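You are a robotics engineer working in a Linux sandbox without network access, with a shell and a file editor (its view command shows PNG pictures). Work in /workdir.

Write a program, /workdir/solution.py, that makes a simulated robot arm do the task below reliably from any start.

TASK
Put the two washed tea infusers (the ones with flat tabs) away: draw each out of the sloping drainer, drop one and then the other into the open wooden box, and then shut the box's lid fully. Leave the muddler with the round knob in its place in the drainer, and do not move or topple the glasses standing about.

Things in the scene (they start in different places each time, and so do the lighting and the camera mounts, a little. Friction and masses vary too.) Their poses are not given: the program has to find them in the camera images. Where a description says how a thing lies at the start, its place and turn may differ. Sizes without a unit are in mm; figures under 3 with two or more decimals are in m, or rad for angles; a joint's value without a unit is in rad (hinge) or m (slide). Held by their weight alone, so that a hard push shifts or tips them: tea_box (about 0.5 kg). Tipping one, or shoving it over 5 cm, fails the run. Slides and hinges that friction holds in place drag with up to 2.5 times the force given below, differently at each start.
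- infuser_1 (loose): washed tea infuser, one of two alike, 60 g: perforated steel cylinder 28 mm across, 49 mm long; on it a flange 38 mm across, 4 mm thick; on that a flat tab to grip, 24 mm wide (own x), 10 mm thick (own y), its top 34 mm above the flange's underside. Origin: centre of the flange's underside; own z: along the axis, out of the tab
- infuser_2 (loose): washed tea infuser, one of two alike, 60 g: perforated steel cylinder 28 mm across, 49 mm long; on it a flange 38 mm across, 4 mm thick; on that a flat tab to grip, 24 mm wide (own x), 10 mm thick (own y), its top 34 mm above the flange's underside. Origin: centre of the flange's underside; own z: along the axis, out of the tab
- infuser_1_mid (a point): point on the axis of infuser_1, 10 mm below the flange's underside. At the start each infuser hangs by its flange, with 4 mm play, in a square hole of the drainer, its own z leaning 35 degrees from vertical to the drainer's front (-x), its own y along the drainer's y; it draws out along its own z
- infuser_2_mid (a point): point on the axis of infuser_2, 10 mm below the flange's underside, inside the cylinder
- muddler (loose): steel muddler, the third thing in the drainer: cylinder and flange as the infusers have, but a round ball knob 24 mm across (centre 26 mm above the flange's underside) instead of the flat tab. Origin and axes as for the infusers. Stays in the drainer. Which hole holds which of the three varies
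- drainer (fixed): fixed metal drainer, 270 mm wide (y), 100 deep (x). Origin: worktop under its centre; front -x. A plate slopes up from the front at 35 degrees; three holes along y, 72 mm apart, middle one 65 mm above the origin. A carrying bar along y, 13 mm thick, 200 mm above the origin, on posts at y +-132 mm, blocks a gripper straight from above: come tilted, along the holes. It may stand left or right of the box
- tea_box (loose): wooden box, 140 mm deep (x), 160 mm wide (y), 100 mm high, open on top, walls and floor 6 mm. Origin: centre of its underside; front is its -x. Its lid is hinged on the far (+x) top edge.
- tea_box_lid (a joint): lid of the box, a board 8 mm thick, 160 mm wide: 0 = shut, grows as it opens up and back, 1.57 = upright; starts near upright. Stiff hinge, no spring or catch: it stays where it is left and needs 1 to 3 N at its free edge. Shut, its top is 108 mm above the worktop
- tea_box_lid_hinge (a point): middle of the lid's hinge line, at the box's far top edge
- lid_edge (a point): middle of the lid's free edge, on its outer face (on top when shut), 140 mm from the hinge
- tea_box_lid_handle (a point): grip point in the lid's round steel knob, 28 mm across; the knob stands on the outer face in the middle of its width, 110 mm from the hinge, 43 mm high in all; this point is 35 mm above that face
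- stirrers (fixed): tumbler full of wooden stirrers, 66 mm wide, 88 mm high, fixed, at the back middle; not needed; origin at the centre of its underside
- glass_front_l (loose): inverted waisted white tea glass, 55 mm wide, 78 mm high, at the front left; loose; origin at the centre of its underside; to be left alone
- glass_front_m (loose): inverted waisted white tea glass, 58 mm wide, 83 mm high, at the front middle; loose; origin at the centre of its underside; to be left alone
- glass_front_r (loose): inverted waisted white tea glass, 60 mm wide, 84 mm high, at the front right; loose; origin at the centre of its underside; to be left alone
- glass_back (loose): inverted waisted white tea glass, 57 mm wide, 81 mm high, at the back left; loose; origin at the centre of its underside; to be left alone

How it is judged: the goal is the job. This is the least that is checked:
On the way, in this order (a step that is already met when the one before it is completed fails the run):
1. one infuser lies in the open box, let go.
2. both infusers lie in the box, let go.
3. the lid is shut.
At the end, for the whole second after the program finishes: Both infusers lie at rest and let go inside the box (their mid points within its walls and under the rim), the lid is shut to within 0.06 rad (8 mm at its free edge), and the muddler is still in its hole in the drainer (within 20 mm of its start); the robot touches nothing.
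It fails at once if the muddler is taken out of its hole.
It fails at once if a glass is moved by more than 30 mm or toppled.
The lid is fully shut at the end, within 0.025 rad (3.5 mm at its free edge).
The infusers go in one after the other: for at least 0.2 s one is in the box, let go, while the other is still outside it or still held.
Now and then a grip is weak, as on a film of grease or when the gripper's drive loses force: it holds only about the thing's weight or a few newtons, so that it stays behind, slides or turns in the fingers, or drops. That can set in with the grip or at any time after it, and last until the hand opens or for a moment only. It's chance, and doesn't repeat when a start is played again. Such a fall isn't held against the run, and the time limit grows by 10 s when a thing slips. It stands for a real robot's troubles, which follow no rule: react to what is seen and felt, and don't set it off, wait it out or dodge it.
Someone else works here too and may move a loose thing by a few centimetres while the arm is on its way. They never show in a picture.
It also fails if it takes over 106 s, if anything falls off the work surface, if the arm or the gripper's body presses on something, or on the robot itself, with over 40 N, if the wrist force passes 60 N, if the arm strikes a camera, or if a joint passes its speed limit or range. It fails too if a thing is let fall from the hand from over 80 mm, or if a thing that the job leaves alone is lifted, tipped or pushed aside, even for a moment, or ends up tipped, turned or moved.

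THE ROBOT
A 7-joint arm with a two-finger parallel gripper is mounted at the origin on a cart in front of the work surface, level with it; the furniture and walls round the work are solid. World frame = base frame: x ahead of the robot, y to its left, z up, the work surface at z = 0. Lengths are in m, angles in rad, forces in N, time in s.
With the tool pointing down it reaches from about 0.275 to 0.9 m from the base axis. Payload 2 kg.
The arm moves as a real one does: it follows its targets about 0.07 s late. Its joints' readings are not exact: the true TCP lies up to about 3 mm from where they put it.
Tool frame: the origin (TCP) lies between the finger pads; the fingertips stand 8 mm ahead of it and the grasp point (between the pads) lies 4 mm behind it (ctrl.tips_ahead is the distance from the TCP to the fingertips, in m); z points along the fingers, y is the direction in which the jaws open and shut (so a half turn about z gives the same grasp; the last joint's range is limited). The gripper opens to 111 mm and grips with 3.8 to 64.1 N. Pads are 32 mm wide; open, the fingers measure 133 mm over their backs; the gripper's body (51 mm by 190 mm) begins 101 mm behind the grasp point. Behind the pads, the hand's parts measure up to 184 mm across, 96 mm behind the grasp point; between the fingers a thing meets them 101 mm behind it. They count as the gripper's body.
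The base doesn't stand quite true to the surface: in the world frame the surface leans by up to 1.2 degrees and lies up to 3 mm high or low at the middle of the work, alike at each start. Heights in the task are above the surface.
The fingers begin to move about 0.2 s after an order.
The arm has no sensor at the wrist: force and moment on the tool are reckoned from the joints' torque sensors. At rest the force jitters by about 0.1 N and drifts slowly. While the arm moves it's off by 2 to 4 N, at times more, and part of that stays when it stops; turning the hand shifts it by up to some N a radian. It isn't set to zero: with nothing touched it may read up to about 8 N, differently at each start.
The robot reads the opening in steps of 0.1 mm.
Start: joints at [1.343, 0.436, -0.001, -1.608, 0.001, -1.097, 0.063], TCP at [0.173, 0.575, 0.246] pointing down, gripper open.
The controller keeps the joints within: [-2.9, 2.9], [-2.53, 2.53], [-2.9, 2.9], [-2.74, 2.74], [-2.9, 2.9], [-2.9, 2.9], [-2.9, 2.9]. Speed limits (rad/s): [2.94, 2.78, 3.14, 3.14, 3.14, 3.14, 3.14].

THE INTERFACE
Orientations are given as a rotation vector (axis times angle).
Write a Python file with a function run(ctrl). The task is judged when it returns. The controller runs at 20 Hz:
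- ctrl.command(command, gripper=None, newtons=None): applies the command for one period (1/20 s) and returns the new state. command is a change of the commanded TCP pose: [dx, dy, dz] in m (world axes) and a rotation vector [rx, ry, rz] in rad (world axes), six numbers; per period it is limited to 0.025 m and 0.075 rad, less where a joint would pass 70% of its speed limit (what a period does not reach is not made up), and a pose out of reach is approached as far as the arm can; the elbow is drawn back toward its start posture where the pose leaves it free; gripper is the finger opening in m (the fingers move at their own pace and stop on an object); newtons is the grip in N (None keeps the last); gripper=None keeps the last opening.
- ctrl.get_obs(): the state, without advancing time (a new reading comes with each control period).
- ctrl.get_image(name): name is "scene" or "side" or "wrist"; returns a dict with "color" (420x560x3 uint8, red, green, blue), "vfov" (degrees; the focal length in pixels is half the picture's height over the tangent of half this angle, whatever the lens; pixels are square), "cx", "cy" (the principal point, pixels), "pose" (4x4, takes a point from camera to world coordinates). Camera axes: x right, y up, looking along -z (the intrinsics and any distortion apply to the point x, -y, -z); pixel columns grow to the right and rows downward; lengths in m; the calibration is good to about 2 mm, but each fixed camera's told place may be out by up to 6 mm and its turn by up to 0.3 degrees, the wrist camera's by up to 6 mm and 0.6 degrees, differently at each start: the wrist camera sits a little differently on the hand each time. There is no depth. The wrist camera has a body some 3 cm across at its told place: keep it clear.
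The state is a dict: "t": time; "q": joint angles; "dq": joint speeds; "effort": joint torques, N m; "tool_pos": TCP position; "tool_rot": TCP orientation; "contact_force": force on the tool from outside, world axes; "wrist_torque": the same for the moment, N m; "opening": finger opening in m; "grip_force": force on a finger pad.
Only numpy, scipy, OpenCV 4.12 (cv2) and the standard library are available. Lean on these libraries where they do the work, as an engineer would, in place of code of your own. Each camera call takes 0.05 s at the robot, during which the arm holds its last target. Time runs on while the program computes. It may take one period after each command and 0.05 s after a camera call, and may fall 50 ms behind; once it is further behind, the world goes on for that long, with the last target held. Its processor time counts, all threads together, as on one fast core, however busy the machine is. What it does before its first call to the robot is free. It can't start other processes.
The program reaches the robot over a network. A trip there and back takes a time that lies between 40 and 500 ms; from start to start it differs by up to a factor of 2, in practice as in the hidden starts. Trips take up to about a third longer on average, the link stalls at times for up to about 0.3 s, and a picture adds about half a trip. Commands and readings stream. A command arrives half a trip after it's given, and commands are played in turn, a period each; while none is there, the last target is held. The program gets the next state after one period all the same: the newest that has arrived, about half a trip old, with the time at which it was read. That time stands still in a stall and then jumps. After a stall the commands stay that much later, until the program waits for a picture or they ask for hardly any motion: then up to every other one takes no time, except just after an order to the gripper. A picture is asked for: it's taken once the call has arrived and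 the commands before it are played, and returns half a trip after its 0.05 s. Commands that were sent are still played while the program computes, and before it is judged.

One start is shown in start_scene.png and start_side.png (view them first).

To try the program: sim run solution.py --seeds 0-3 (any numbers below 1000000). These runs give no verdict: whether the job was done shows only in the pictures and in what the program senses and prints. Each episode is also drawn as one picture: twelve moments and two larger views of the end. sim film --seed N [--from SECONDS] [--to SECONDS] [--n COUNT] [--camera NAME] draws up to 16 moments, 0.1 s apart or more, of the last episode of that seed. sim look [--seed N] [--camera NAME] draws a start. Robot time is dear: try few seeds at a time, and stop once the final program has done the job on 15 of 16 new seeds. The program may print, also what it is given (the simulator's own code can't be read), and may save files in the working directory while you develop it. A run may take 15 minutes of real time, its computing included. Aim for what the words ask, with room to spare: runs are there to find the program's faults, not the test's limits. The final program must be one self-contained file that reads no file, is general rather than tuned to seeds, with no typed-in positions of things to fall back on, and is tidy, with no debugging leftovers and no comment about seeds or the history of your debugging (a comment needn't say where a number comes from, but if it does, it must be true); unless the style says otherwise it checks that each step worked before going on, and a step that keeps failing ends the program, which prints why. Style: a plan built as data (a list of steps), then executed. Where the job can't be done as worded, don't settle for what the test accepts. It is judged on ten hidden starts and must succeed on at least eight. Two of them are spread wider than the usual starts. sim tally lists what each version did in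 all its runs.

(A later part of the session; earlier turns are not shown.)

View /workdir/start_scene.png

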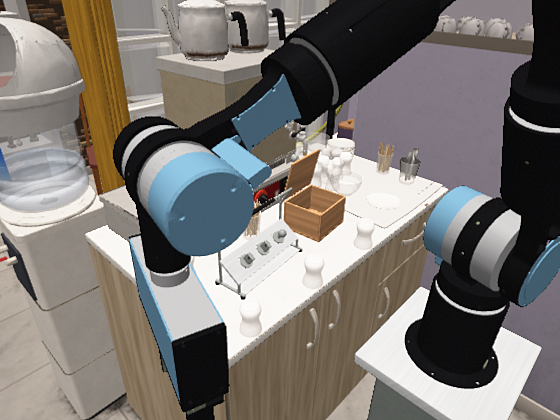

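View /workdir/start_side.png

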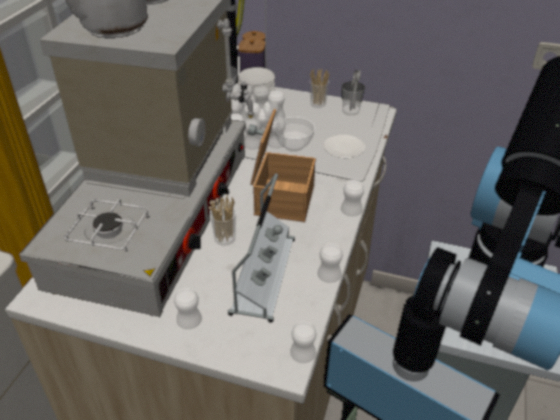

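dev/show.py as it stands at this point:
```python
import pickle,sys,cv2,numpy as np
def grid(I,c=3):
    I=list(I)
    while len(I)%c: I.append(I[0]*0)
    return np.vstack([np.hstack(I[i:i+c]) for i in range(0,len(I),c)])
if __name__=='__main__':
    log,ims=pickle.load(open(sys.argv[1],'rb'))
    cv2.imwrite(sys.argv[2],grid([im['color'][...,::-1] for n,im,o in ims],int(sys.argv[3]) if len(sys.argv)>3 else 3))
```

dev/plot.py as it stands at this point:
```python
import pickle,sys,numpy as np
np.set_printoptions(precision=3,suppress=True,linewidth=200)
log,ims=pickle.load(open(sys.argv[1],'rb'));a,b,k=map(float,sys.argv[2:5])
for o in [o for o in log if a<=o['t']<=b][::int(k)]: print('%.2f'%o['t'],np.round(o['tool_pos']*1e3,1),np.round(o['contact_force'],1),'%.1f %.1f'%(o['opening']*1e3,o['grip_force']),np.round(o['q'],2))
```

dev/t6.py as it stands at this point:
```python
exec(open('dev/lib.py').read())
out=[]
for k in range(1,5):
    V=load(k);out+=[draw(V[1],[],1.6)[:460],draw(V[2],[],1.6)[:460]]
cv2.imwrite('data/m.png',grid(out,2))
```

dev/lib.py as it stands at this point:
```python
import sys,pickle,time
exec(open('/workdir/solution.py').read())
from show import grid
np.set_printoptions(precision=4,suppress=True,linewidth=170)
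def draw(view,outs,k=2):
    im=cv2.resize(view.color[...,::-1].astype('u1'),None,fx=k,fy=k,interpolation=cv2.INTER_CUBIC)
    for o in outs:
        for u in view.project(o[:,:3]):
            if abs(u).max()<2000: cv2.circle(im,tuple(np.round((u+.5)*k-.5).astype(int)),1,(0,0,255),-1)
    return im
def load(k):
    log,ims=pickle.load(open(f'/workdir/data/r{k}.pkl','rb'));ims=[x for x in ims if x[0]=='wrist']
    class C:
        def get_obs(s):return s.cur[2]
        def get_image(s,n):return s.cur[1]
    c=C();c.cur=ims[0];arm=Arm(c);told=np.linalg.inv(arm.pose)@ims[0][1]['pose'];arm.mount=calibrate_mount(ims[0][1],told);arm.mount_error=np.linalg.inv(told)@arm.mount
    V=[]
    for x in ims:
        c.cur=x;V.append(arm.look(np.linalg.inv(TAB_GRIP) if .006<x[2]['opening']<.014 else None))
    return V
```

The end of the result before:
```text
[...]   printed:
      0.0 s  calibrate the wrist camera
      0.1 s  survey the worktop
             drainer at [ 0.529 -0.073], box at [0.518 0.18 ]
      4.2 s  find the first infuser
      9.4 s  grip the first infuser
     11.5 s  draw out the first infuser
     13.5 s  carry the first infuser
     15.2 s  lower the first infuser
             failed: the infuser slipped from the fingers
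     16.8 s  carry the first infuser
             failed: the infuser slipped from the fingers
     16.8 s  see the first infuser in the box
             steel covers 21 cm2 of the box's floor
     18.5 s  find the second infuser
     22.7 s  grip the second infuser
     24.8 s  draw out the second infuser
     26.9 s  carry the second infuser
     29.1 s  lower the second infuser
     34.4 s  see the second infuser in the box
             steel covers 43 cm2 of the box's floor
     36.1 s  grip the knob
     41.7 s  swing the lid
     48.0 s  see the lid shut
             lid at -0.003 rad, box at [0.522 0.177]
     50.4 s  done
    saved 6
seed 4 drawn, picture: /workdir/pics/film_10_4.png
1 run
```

```bash
cd /workdir; python3 dev/show.py data/r5.pkl data/m0.png 4; python3 - <<'E'
import pickle,numpy as np
np.set_printoptions(precision=2,suppress=True,linewidth=200)
log,ims=pickle.load(open('data/r5.pkl','rb'))
f0=log[100]['contact_force']
for o in log:
    if np.linalg.norm(o['contact_force']-f0)>10: print('%.2f'%o['t'],o['tool_pos']*1e3,o['contact_force']-f0,o['q'])
print([round(x[2]['t'],1) for x in ims])
E
python3 dev/plot.py data/r5.pkl 4.5 15 5
```

View /workdir/pics/film_9_3.png

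View /workdir/data/m0.png

```text
67.24 [696.49  44.53 277.93] [-24.54   1.7   27.9 ] [ 0.16  0.47 -0.04 -1.5  -0.01 -0.97  0.14]
67.28 [696.7   43.82 274.99] [-32.43   2.56  33.17] [ 0.16  0.48 -0.04 -1.49 -0.01 -0.98  0.14]
67.33 [696.89  43.4  273.73] [-32.55   2.05  27.75] [ 0.16  0.48 -0.04 -1.48 -0.01 -0.99  0.14]
67.39 [696.84  43.38 273.78] [-26.62  -0.97  14.47] [ 0.16  0.48 -0.04 -1.48 -0.01 -0.99  0.14]
67.42 [696.77  43.41 273.91] [-24.14  -2.38   9.06] [ 0.16  0.48 -0.04 -1.49 -0.01 -0.98  0.14]
67.46 [696.72  43.43 273.98] [-22.59  -2.76   6.63] [ 0.16  0.48 -0.04 -1.49 -0.01 -0.98  0.14]
67.46 [696.72  43.43 273.98] [-22.59  -2.76   6.63] [ 0.16  0.48 -0.04 -1.49 -0.01 -0.98  0.14]
67.46 [696.72  43.43 273.98] [-22.59  -2.76   6.63] [ 0.16  0.48 -0.04 -1.49 -0.01 -0.98  0.14]
67.46 [696.72  43.43 273.98] [-22.59  -2.76   6.63] [ 0.16  0.48 -0.04 -1.49 -0.01 -0.98  0.14]
67.69 [696.66  43.44 274.  ] [-22.31  -2.77   5.94] [ 0.15  0.48 -0.03 -1.49 -0.01 -0.98  0.14]
67.74 [696.66  43.43 274.  ] [-22.25  -2.63   5.74] [ 0.15  0.48 -0.03 -1.49 -0.01 -0.98  0.14]
67.79 [696.66  43.43 274.  ] [-22.26  -2.75   5.86] [ 0.15  0.48 -0.03 -1.49 -0.01 -0.98  0.14]
67.84 [696.67  43.44 273.99] [-22.44  -2.82   6.22] [ 0.15  0.48 -0.03 -1.49 -0.01 -0.98  0.14]
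67.88 [696.67  43.43 273.99] [-22.46  -2.88   6.18] [ 0.15  0.48 -0.03 -1.49 -0.01 -0.98  0.14]
67.92 [696.66  43.44 273.98] [-22.34  -3.01   6.01] [ 0.15  0.48 -0.03 -1.49 -0.01 -0.98  0.14]
67.98 [696.65  43.44 273.99] [-22.04  -3.     5.74] [ 0.15  0.48 -0.03 -1.49 -0.01 -0.98  0.14]
68.02 [696.64  43.44 274.  ] [-21.98  -2.91   5.66] [ 0.15  0.48 -0.03 -1.49 -0.01 -0.98  0.14]
68.08 [696.64  43.44 274.  ] [-21.97  -2.81   5.5 ] [ 0.15  0.48 -0.03 -1.49 -0.02 -0.98  0.14]
68.11 [696.64  43.43 274.  ] [-22.02  -2.81   5.65] [ 0.15  0.48 -0.03 -1.49 -0.02 -0.98  0.14]
68.17 [696.65  43.44 274.  ] [-21.95  -2.79   5.66] [ 0.15  0.48 -0.03 -1.49 -0.02 -0.98  0.14]
68.24 [696.64  43.43 274.  ] [-21.81  -2.89   5.65] [ 0.15  0.48 -0.03 -1.49 -0.02 -0.98  0.14]
68.29 [696.64  43.43 274.  ] [-21.79  -2.88   5.69] [ 0.15  0.48 -0.03 -1.49 -0.02 -0.98  0.14]
68.34 [696.64  43.43 273.99] [-21.8   -2.9    5.72] [ 0.15  0.48 -0.03 -1.49 -0.02 -0.98  0.14]
68.39 [696.64  43.43 274.  ] [-21.95  -2.87   5.68] [ 0.15  0.48 -0.03 -1.49 -0.02 -0.98  0.14]
68.42 [696.64  43.43 274.  ] [-21.99  -2.92   5.8 ] [ 0.15  0.48 -0.03 -1.49 -0.02 -0.98  0.14]
68.49 [696.64  43.43 274.  ] [-21.95  -2.91   5.77] [ 0.15  0.48 -0.03 -1.49 -0.02 -0.98  0.14]
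68.53 [696.64  43.42 274.  ] [-21.83  -2.88   5.73] [ 0.15  0.48 -0.03 -1.49 -0.02 -0.98  0.14]
68.56 [696.64  43.43 274.  ] [-21.9   -2.74   5.71] [ 0.15  0.48 -0.03 -1.49 -0.02 -0.98  0.14]
68.63 [696.64  43.43 273.99] [-21.95  -2.81   5.68] [ 0.15  0.48 -0.02 -1.49 -0.02 -0.98  0.14]
68.69 [696.64  43.43 273.99] [-21.86  -2.94   5.58] [ 0.15  0.48 -0.02 -1.49 -0.02 -0.98  0.14]
68.74 [696.64  43.43 274.  ] [-21.86  -2.84   5.58] [ 0.15  0.48 -0.02 -1.49 -0.02 -0.98  0.14]
68.78 [696.64  43.43 274.  ] [-21.92  -2.83   5.66] [ 0.15  0.48 -0.02 -1.49 -0.02 -0.98  0.14]
68.84 [696.65  43.43 274.01] [-22.47  -3.08   5.26] [ 0.15  0.48 -0.02 -1.49 -0.02 -0.98  0.14]
68.89 [696.68  43.44 274.04] [-24.14  -3.63   4.12] [ 0.15  0.48 -0.02 -1.49 -0.02 -0.98  0.14]
68.94 [696.73  43.46 274.08] [-26.34  -4.5    2.44] [ 0.14  0.48 -0.02 -1.49 -0.02 -0.98  0.14]
68.96 [696.75  43.47 274.1 ] [-27.34  -4.77   1.8 ] [ 0.14  0.48 -0.02 -1.49 -0.02 -0.98  0.15]
69.03 [696.84  43.49 274.17] [-31.74  -5.87  -1.02] [ 0.14  0.48 -0.02 -1.49 -0.02 -0.98  0.15]
69.09 [696.89  43.51 274.21] [-34.46  -6.27  -2.11] [ 0.14  0.48 -0.02 -1.49 -0.02 -0.98  0.15]
69.13 [696.91  43.51 274.22] [-35.59  -6.36  -2.13] [ 0.14  0.48 -0.02 -1.49 -0.02 -0.98  0.15]
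69.19 [696.91  43.5  274.21] [-36.21  -6.23  -1.94] [ 0.14  0.48 -0.02 -1.49 -0.02 -0.98  0.15]
69.24 [696.91  43.49 274.2 ] [-36.4   -6.36  -1.44] [ 0.14  0.48 -0.02 -1.49 -0.02 -0.98  0.15]
69.28 [696.91  43.49 274.2 ] [-36.43  -6.16  -1.3 ] [ 0.14  0.48 -0.02 -1.49 -0.02 -0.98  0.15]
69.34 [696.92  43.5  274.19] [-36.58  -6.23  -1.28] [ 0.14  0.48 -0.02 -1.49 -0.02 -0.98  0.15]
69.39 [696.92  43.5  274.19] [-36.52  -6.05  -1.41] [ 0.14  0.48 -0.02 -1.49 -0.02 -0.98  0.15]
69.44 [696.92  43.5  274.19] [-36.5   -6.14  -1.16] [ 0.14  0.48 -0.02 -1.49 -0.02 -0.98  0.15]
69.48 [696.91  43.49 274.19] [-36.57  -6.16  -1.32] [ 0.14  0.48 -0.02 -1.49 -0.02 -0.98  0.15]
69.53 [696.91  43.49 274.19] [-36.52  -6.11  -1.34] [ 0.14  0.48 -0.02 -1.49 -0.02 -0.98  0.15]
69.59 [696.91  43.49 274.2 ] [-36.37  -6.18  -1.39] [ 0.14  0.48 -0.02 -1.49 -0.02 -0.98  0.15]
69.62 [696.91  43.49 274.19] [-36.42  -6.1   -1.21] [ 0.14  0.48 -0.02 -1.49 -0.02 -0.98  0.15]
69.68 [696.91  43.49 274.19] [-36.4   -6.15  -1.35] [ 0.14  0.48 -0.02 -1.49 -0.02 -0.98  0.15]
69.74 [696.91  43.49 274.19] [-36.57  -6.16  -1.28] [ 0.14  0.48 -0.02 -1.49 -0.02 -0.98  0.15]
69.79 [696.92  43.49 274.2 ] [-36.62  -6.1   -1.27] [ 0.14  0.48 -0.02 -1.49 -0.02 -0.98  0.15]
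69.83 [696.92  43.49 274.19] [-36.56  -6.09  -1.24] [ 0.14  0.48 -0.01 -1.49 -0.02 -0.98  0.15]
69.89 [696.91  43.49 274.19] [-36.44  -6.22  -1.18] [ 0.14  0.48 -0.01 -1.49 -0.02 -0.98  0.15]
69.92 [696.92  43.49 274.19] [-36.61  -6.2   -1.09] [ 0.14  0.48 -0.01 -1.49 -0.02 -0.98  0.15]
69.99 [696.91  43.49 274.19] [-36.43  -6.19  -1.21] [ 0.14  0.48 -0.01 -1.5  -0.03 -0.98  0.15]
70.04 [696.91  43.49 274.2 ] [-36.46  -6.06  -1.33] [ 0.14  0.48 -0.01 -1.5  -0.03 -0.98  0.15]
70.09 [696.91  43.48 274.19] [-36.51  -6.02  -1.28] [ 0.14  0.48 -0.01 -1.5  -0.03 -0.98  0.15]
70.13 [696.92  43.48 274.19] [-36.49  -6.17  -1.17] [ 0.14  0.48 -0.01 -1.5  -0.03 -0.98  0.15]
70.19 [696.91  43.48 274.19] [-36.53  -6.06  -1.32] [ 0.14  0.48 -0.01 -1.5  -0.03 -0.98  0.15]
70.24 [696.91  43.49 274.19] [-36.38  -6.15  -1.33] [ 0.14  0.48 -0.01 -1.5  -0.03 -0.98  0.15]
70.28 [696.92  43.48 274.2 ] [-36.71  -6.16  -1.52] [ 0.14  0.48 -0.01 -1.5  -0.03 -0.98  0.15]
70.33 [696.94  43.49 274.21] [-37.62  -6.54  -1.99] [ 0.14  0.48 -0.01 -1.5  -0.03 -0.98  0.15]
70.38 [696.95  43.5  274.22] [-39.28  -6.82  -2.41] [ 0.14  0.47 -0.01 -1.5  -0.03 -0.98  0.15]
70.43 [696.99  43.51 274.23] [-41.89  -7.39  -3.45] [ 0.14  0.47 -0.01 -1.5  -0.03 -0.98  0.15]
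70.47 [697.03  43.52 274.25] [-44.22  -7.87  -4.61] [ 0.14  0.47 -0.01 -1.5  -0.03 -0.98  0.15]
70.54 [697.08  43.54 274.27] [-48.21  -8.52  -5.74] [ 0.14  0.47 -0.01 -1.5  -0.03 -0.98  0.15]
70.59 [697.11  43.54 274.28] [-50.18  -8.56  -6.15] [ 0.14  0.47 -0.01 -1.5  -0.03 -0.98  0.15]
70.64 [697.13  43.54 274.28] [-50.9   -8.41  -6.14] [ 0.14  0.47 -0.01 -1.5  -0.03 -0.98  0.15]
70.67 [697.14  43.54 274.28] [-51.21  -8.5   -6.13] [ 0.14  0.47 -0.01 -1.5  -0.03 -0.98  0.15]
70.72 [697.14  43.54 274.28] [-51.62  -8.43  -6.  ] [ 0.14  0.47 -0.01 -1.5  -0.03 -0.98  0.15]
70.78 [697.14  43.54 274.29] [-51.89  -8.38  -5.96] [ 0.14  0.47 -0.01 -1.5  -0.03 -0.98  0.15]
70.84 [697.15  43.54 274.28] [-52.15  -8.54  -6.07] [ 0.14  0.47 -0.01 -1.5  -0.03 -0.98  0.15]
70.89 [697.15  43.54 274.29] [-52.37  -8.55  -6.19] [ 0.14  0.47 -0.01 -1.5  -0.03 -0.98  0.15]
70.92 [697.15  43.54 274.29] [-52.36  -8.6   -6.26] [ 0.14  0.47 -0.01 -1.5  -0.03 -0.98  0.15]
70.99 [697.16  43.54 274.29] [-52.63  -8.49  -6.25] [ 0.14  0.47 -0.01 -1.5  -0.03 -0.98  0.15]
71.04 [697.17  43.54 274.3 ] [-52.69  -8.46  -6.37] [ 0.14  0.47 -0.01 -1.5  -0.03 -0.98  0.15]
71.09 [697.17  43.53 274.3 ] [-52.63  -8.51  -6.13] [ 0.14  0.47 -0.01 -1.5  -0.03 -0.98  0.15]
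71.14 [697.17  43.54 274.3 ] [-52.43  -8.55  -6.18] [ 0.14  0.47 -0.01 -1.5  -0.03 -0.98  0.15]
71.17 [697.17  43.55 274.3 ] [-52.57  -8.61  -6.23] [ 0.14  0.47 -0.01 -1.5  -0.03 -0.98  0.15]
71.23 [697.17  43.54 274.3 ] [-52.66  -8.56  -6.33] [ 0.14  0.47 -0.01 -1.5  -0.03 -0.98  0.15]
71.28 [697.17  43.54 274.3 ] [-52.41  -8.65  -6.27] [ 0.14  0.47 -0.01 -1.5  -0.03 -0.98  0.15]
71.33 [697.17  43.54 274.3 ] [-52.53  -8.57  -6.18] [ 0.14  0.47 -0.01 -1.5  -0.03 -0.98  0.15]
71.38 [697.16  43.54 274.3 ] [-52.49  -8.55  -6.25] [ 0.14  0.47 -0.01 -1.5  -0.03 -0.98  0.15]
71.44 [697.16  43.54 274.3 ] [-52.5   -8.51  -6.26] [ 0.14  0.47 -0.01 -1.5  -0.03 -0.98  0.15]
71.47 [697.17  43.54 274.3 ] [-52.48  -8.55  -6.29] [ 0.14  0.47 -0.01 -1.5  -0.03 -0.98  0.15]
71.52 [697.16  43.54 274.3 ] [-52.52  -8.6   -6.27] [ 0.14  0.47 -0.01 -1.5  -0.03 -0.98  0.15]
71.58 [697.17  43.54 274.3 ] [-52.55  -8.54  -6.44] [ 0.14  0.47 -0.01 -1.5  -0.03 -0.98  0.15]
71.62 [697.17  43.54 274.3 ] [-52.5   -8.58  -6.35] [ 0.14  0.47 -0.01 -1.5  -0.03 -0.98  0.15]
71.69 [697.17  43.54 274.3 ] [-52.4   -8.48  -6.27] [ 0.13  0.47 -0.01 -1.5  -0.03 -0.98  0.15]
72.95 [697.16  43.53 274.3 ] [-52.6   -8.63  -6.21] [ 0.13  0.47 -0.01 -1.5  -0.03 -0.98  0.15]
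72.97 [697.17  43.54 274.3 ] [-52.53  -8.6   -6.23] [ 0.13  0.47 -0.01 -1.5  -0.03 -0.98  0.15]
73.03 [697.17  43.54 274.3 ] [-52.49  -8.62  -6.29] [ 0.13  0.47 -0.01 -1.5  -0.03 -0.98  0.15]
73.08 [697.16  43.54 274.3 ] [-52.45  -8.55  -6.17] [ 0.13  0.47 -0.01 -1.5  -0.03 -0.98  0.15]
73.15 [697.15  43.53 274.32] [-51.23  -8.9   -8.56] [ 0.13  0.47 -0.01 -1.5  -0.03 -0.98  0.15]
73.21 [697.08  43.57 274.47] [-43.91 -11.4  -20.53] [ 0.13  0.47 -0.01 -1.5  -0.03 -0.98  0.15]
73.26 [696.84  43.73 275.03] [-34.99 -10.51 -34.06] [ 0.13  0.47 -0.01 -1.5  -0.03 -0.98  0.15]
73.28 [696.76  43.98 275.55] [-34.27  -9.04 -33.02] [ 0.13  0.47 -0.01 -1.5  -0.03 -0.98  0.15]
73.35 [696.29  45.76 281.78] [-25.86  -4.42 -28.03] [ 0.14  0.46 -0.   -1.5  -0.03 -0.98  0.15]
73.38 [696.09  46.58 287.28] [-22.84  -3.24 -25.36] [ 0.14  0.45 -0.   -1.5  -0.03 -0.98  0.15]
73.45 [695.8   48.05 301.74] [-17.91  -2.52 -17.93] [ 0.14  0.44 -0.   -1.49 -0.03 -0.99  0.14]
73.51 [696.17  48.97 314.26] [-14.09  -0.93  -9.69] [ 0.14  0.42 -0.   -1.48 -0.03 -1.    0.14]
[0.4, 3.6, 6.9, 17.0, 25.7, 29.6, 31.4, 43.5, 44.8, 46.4, 52.2, 55.8, 58.1, 59.8, 63.3, 65.4, 72.0, 77.9, 80.0, 81.7, 85.2, 87.5, 89.2]
4.52 [338.4  10.2 433.6] [ 0.5 -1.9  1.7] 111.0 0.0 [ 0.61 -0.39 -0.23 -2.04 -0.23 -1.17  0.44]
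4.78 [349.4  26.  364.5] [ 0.8 -1.5  0.4] 111.0 0.0 [ 0.58 -0.35 -0.2  -2.2  -0.24 -0.95  0.47]
5.03 [361.2  41.3 295.7] [ 2.2 -2.1  0.5] 111.0 0.0 [ 0.55 -0.26 -0.17 -2.34 -0.27 -0.7   0.53]
5.27 [372.8  56.1 229.4] [ 1.3 -0.9  0. ] 111.0 0.0 [ 0.5  -0.13 -0.12 -2.48 -0.37 -0.43  0.65]
5.52 [378.3  65.3 175.7] [ 2.5 -1.4 -1. ] 111.0 0.0 [ 0.41 -0.   -0.05 -2.59 -0.72 -0.2   0.99]
5.78 [380.6  67.  176.3] [ 3.  -1.9  0.8] 111.0 0.0 [ 0.42  0.   -0.07 -2.6  -0.78 -0.18  1.05]
6.01 [381.1  68.2 177.8] [ 2.6 -1.8  0.4] 111.0 0.0 [ 0.44  0.   -0.09 -2.6  -0.78 -0.18  1.05]
6.26 [381.   67.7 176.9] [ 2.9 -1.5  0.8] 111.0 0.0 [ 0.45  0.01 -0.1  -2.59 -0.78 -0.18  1.05]
6.51 [381.   67.6 176.9] [ 2.9 -1.4  1.1] 111.0 0.0 [ 0.47  0.01 -0.11 -2.59 -0.78 -0.18  1.05]
7.16 [381.   67.8 176.8] [ 2.6 -1.4  1.2] 111.0 0.0 [ 0.49  0.01 -0.14 -2.59 -0.77 -0.18  1.05]
7.40 [383.1  67.2 176.8] [ 1.5 -1.   1.3] 108.9 0.0 [ 0.49  0.02 -0.15 -2.59 -0.8  -0.17  1.07]
7.66 [395.5  53.7 167.5] [ 2.3 -1.7  1.4] 48.2 0.0 [ 0.56  0.09 -0.33 -2.58 -1.1  -0.05  1.28]
7.89 [408.4  40.4 146.4] [ 1.3 -1.3  1.3] 44.0 0.0 [ 0.86  0.34 -0.75 -2.54 -1.    0.21  1.16]
8.15 [428.2   8.8 121. ] [ 1.7 -2.7 -0.4] 44.0 0.0 [ 0.72  0.49 -0.76 -2.53 -0.89  0.39  0.97]
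8.41 [432.8  11.9 124.3] [ 1.9 -2.7  0.3] 44.0 0.0 [ 0.69  0.46 -0.72 -2.53 -0.85  0.38  0.93]
8.66 [431.8  11.4 123.5] [ 1.8 -1.8 -0.2] 44.0 0.0 [ 0.67  0.44 -0.68 -2.53 -0.82  0.35  0.9 ]
8.90 [431.5  10.4 122.9] [ 1.6 -1.4 -0. ] 44.0 0.0 [ 0.65  0.43 -0.65 -2.54 -0.79  0.33  0.87]
9.16 [431.4  10.4 122.9] [ 1.7 -1.3  0. ] 44.0 0.0 [ 0.63  0.41 -0.62 -2.54 -0.76  0.31  0.83]
9.41 [431.4  10.4 122.9] [ 1.6 -1.2 -0. ] 44.0 0.0 [ 0.61  0.4  -0.59 -2.54 -0.74  0.3   0.81]
9.64 [432.3   9.5 122.8] [ 1.  -0.7 -0.2] 44.0 0.0 [ 0.59  0.39 -0.57 -2.54 -0.71  0.29  0.77]
9.90 [443.2  -5.6 117.6] [ 1.7 -1.9  0.8] 44.0 0.0 [ 0.54  0.43 -0.57 -2.53 -0.67  0.34  0.69]
10.16 [445.7  -6.4 117.5] [ 1.6 -1.5  1.3] 44.0 0.0 [ 0.52  0.42 -0.54 -2.53 -0.64  0.34  0.65]
10.41 [446.3  -6.3 118.1] [ 1.3 -1.7  0.6] 44.0 0.0 [ 0.5   0.41 -0.52 -2.53 -0.61  0.32  0.62]
10.65 [446.1  -6.7 117.6] [ 0.9 -1.5  0.7] 44.0 0.0 [ 0.48  0.4  -0.49 -2.53 -0.58  0.31  0.59]
10.90 [449.9  -6.6 111.6] [ 0.9 -1.6  1.8] 44.0 0.0 [ 0.46  0.42 -0.47 -2.53 -0.54  0.32  0.56]
11.08 [455.5  -7.  101.1] [ 1.8 -1.4  0.9] 44.0 0.0 [ 0.44  0.45 -0.44 -2.52 -0.51  0.34  0.53]
11.39 [465.3  -6.7  87.7] [ 1.  -2.   0.8] 44.0 0.0 [ 0.4   0.49 -0.41 -2.51 -0.45  0.37  0.48]
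11.66 [470.4  -6.5  79.1] [ 1.  -1.3  0.4] 44.0 0.0 [ 0.37  0.51 -0.37 -2.5  -0.41  0.38  0.43]
11.89 [471.2  -6.3  80.1] [ 0.8 -1.4 -0.1] 44.0 0.0 [ 0.35  0.5  -0.34 -2.5  -0.38  0.37  0.4 ]
12.13 [471.2  -6.3  80.1] [ 0.9 -2.   0.5] 10.6 0.8 [ 0.33  0.49 -0.32 -2.5  -0.34  0.36  0.37]
12.39 [471.2  -6.3  80.1] [ 1.7 -0.8  1.2] 9.9 25.0 [ 0.32  0.48 -0.29 -2.5  -0.31  0.35  0.33]
12.65 [471.1  -6.3  80. ] [ 2.1 -0.4  1.8] 9.9 25.0 [ 0.3   0.47 -0.27 -2.5  -0.28  0.34  0.3 ]
12.91 [470.2  -6.5  81.3] [ 5.5 -0.9 -0. ] 9.9 25.0 [ 0.28  0.46 -0.25 -2.5  -0.26  0.33  0.27]
13.15 [462.   -6.9  93.4] [ 5.5 -1.3  0.2] 9.9 25.0 [ 0.28  0.41 -0.23 -2.52 -0.24  0.29  0.25]
13.40 [452.5  -6.9 107.3] [ 5.9 -1.2  0.2] 9.9 25.0 [ 0.27  0.35 -0.22 -2.53 -0.21  0.24  0.22]
13.66 [442.4  -7.9 121. ] [ 3.6 -0.5 -0.2] 9.9 25.0 [ 0.26  0.29 -0.2  -2.54 -0.18  0.18  0.19]
13.91 [435.4  -8.  129.2] [ 1.5 -1.3 -0. ] 9.9 25.0 [ 0.25  0.25 -0.19 -2.54 -0.15  0.15  0.16]
14.14 [433.8  -8.7 130.7] [ 1.4 -1.  -1.3] 9.9 25.0 [ 0.24  0.24 -0.17 -2.53 -0.12  0.12  0.13]
14.39 [428.6  -9.6 170.6] [ 2.1 -2.6 -0.4] 9.9 25.0 [ 0.28  0.11 -0.2  -2.5  -0.1  -0.04  0.11]
14.66 [423.7  -6.8 213.6] [ 0.2 -1.   0.5] 15.6 0.0 [ 0.39  0.   -0.28 -2.45 -0.17 -0.19  0.18]
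14.89 [422.9  -8.9 214. ] [ 0.8 -1.4  0.5] 14.9 0.0 [ 0.38 -0.   -0.28 -2.45 -0.18 -0.2   0.2 ]
```

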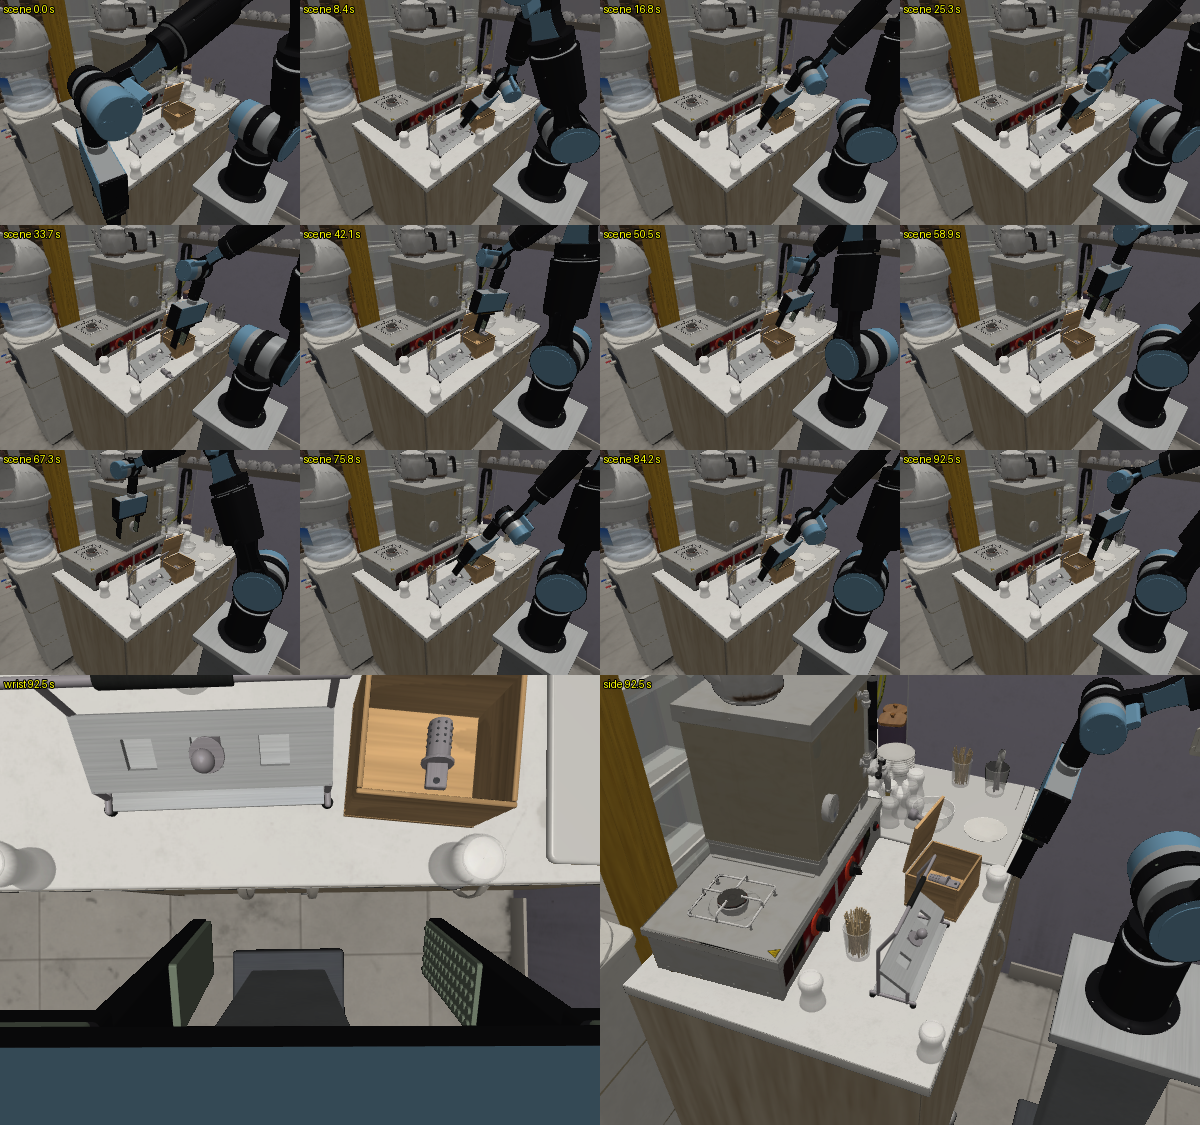

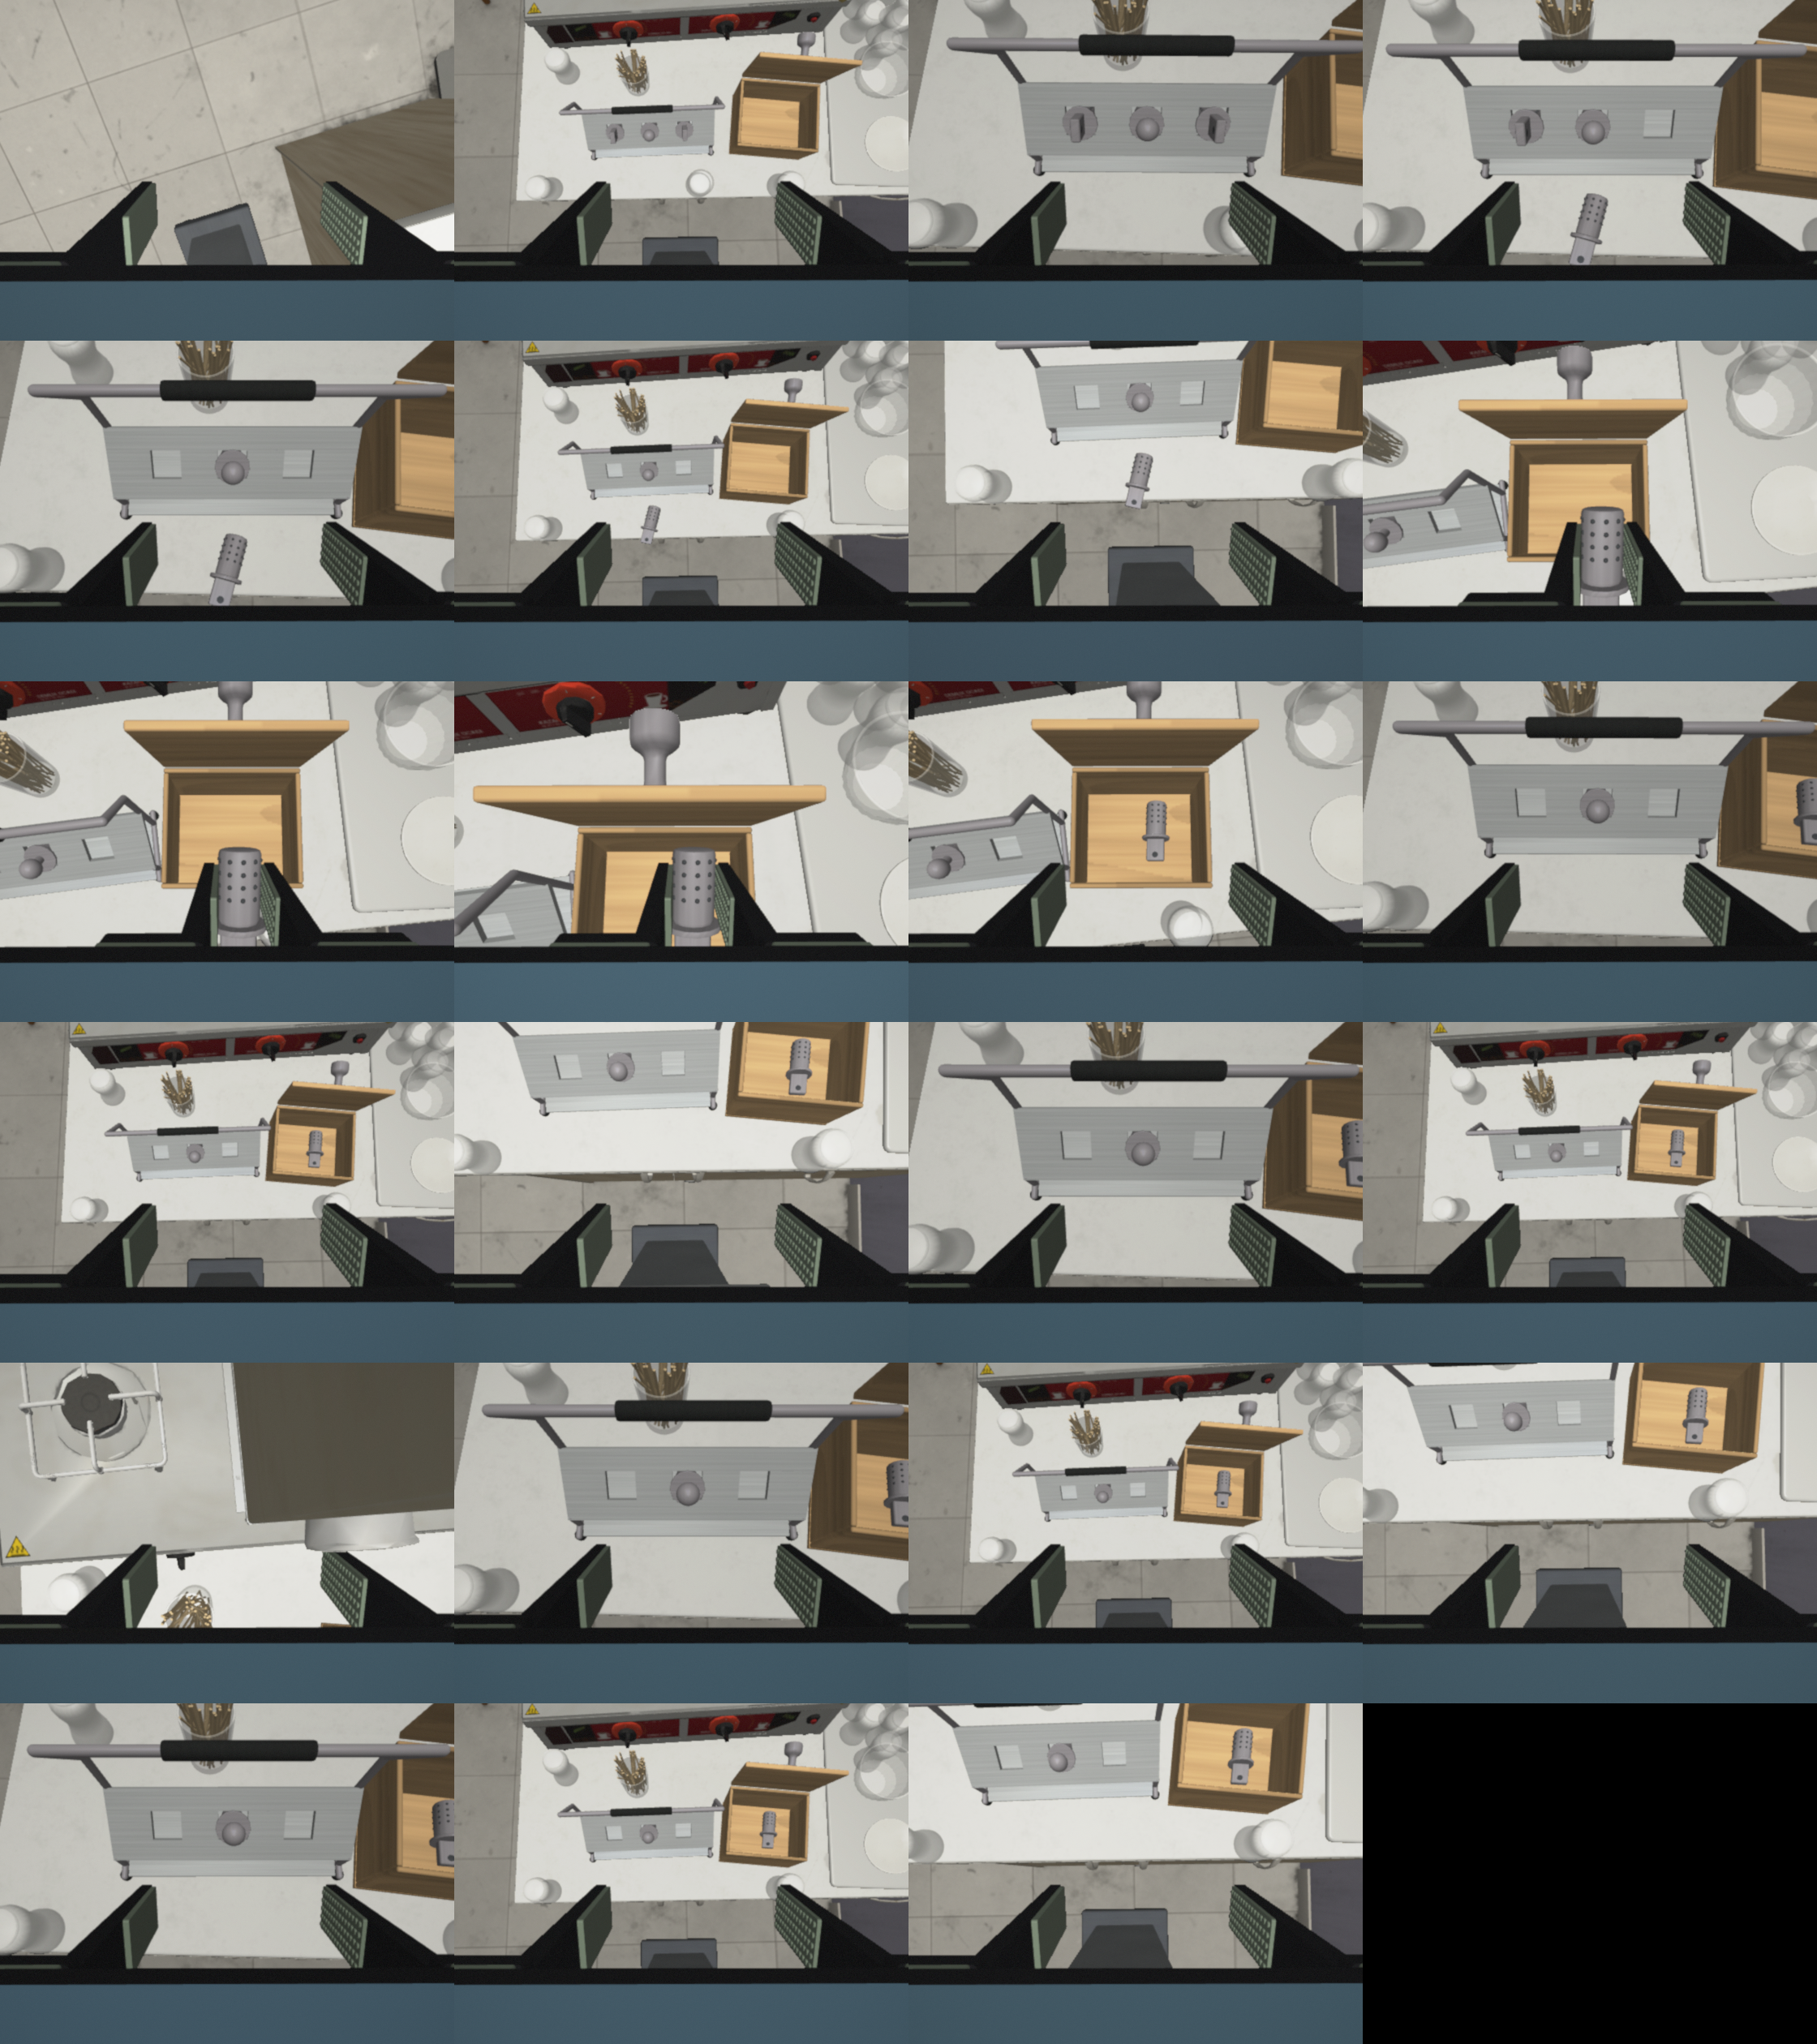

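```bash
cd /workdir; sim film --seed 3 --from 14 --to 16.2 --camera side --n 12; mkdir -p data/s; for s in $(seq 12 59); do f=$(sim look --seed $s --camera side | cut -d' ' -f2); mv $f data/s/$s.png; done; python3 -c "
import cv2,numpy as np
from dev.show import grid
cv2.imwrite('data/m.png',grid([cv2.putText(cv2.resize(cv2.imread(f'data/s/{s}.png')[80:410,120:420],None,fx=.8,fy=.8),str(s),(3,20),0,.7,(0,255,255),2) for s in range(12,60)],8))"
python3 - <<'E'
import pickle,numpy as np
for k in 0,1,2,3,4,6:
    log,_=pickle.load(open(f'data/r{k}.pkl','rb'));F=np.array([o['contact_force'] for o in log if not .02<o['opening']<.03]);
    print(k,max(np.linalg.norm(F[i:i+50]-F[i],axis=1).max() for i in range(len(F)-1)))
E
```

View /workdir/data/m.png

```text
picture: /workdir/pics/part_1_3.png
0 12.632161409625768
1 11.211262970717147
2 7.916434166111697
3 8.421695883876833
4 7.301187266751956
6 9.645992738289525
```

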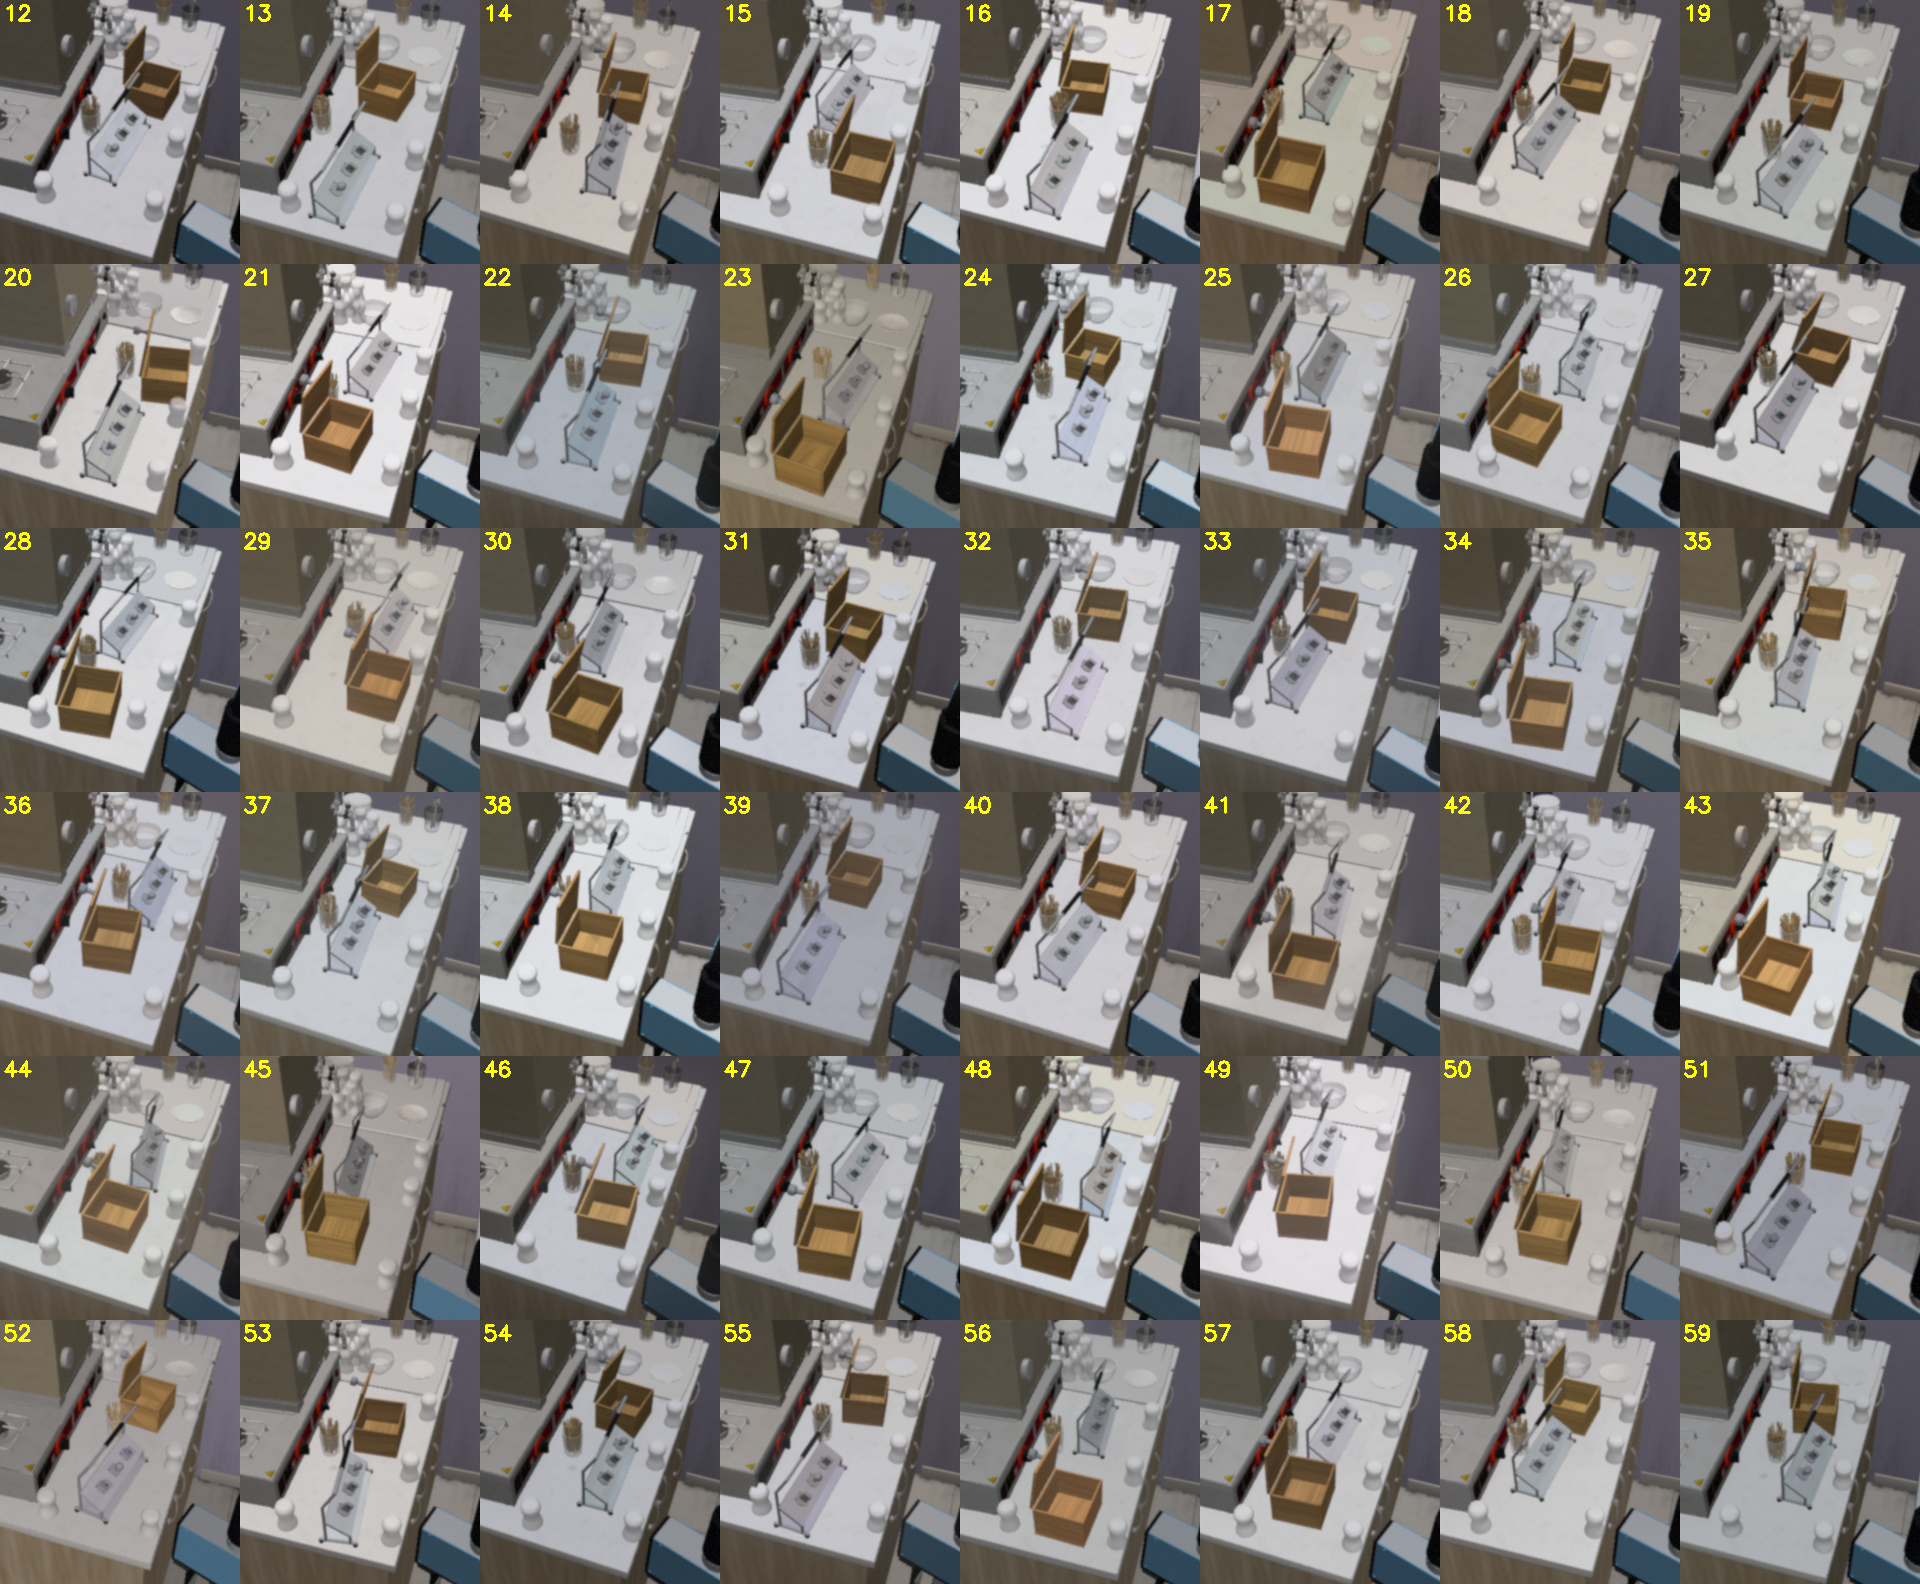

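View /workdir/pics/part_1_3.png

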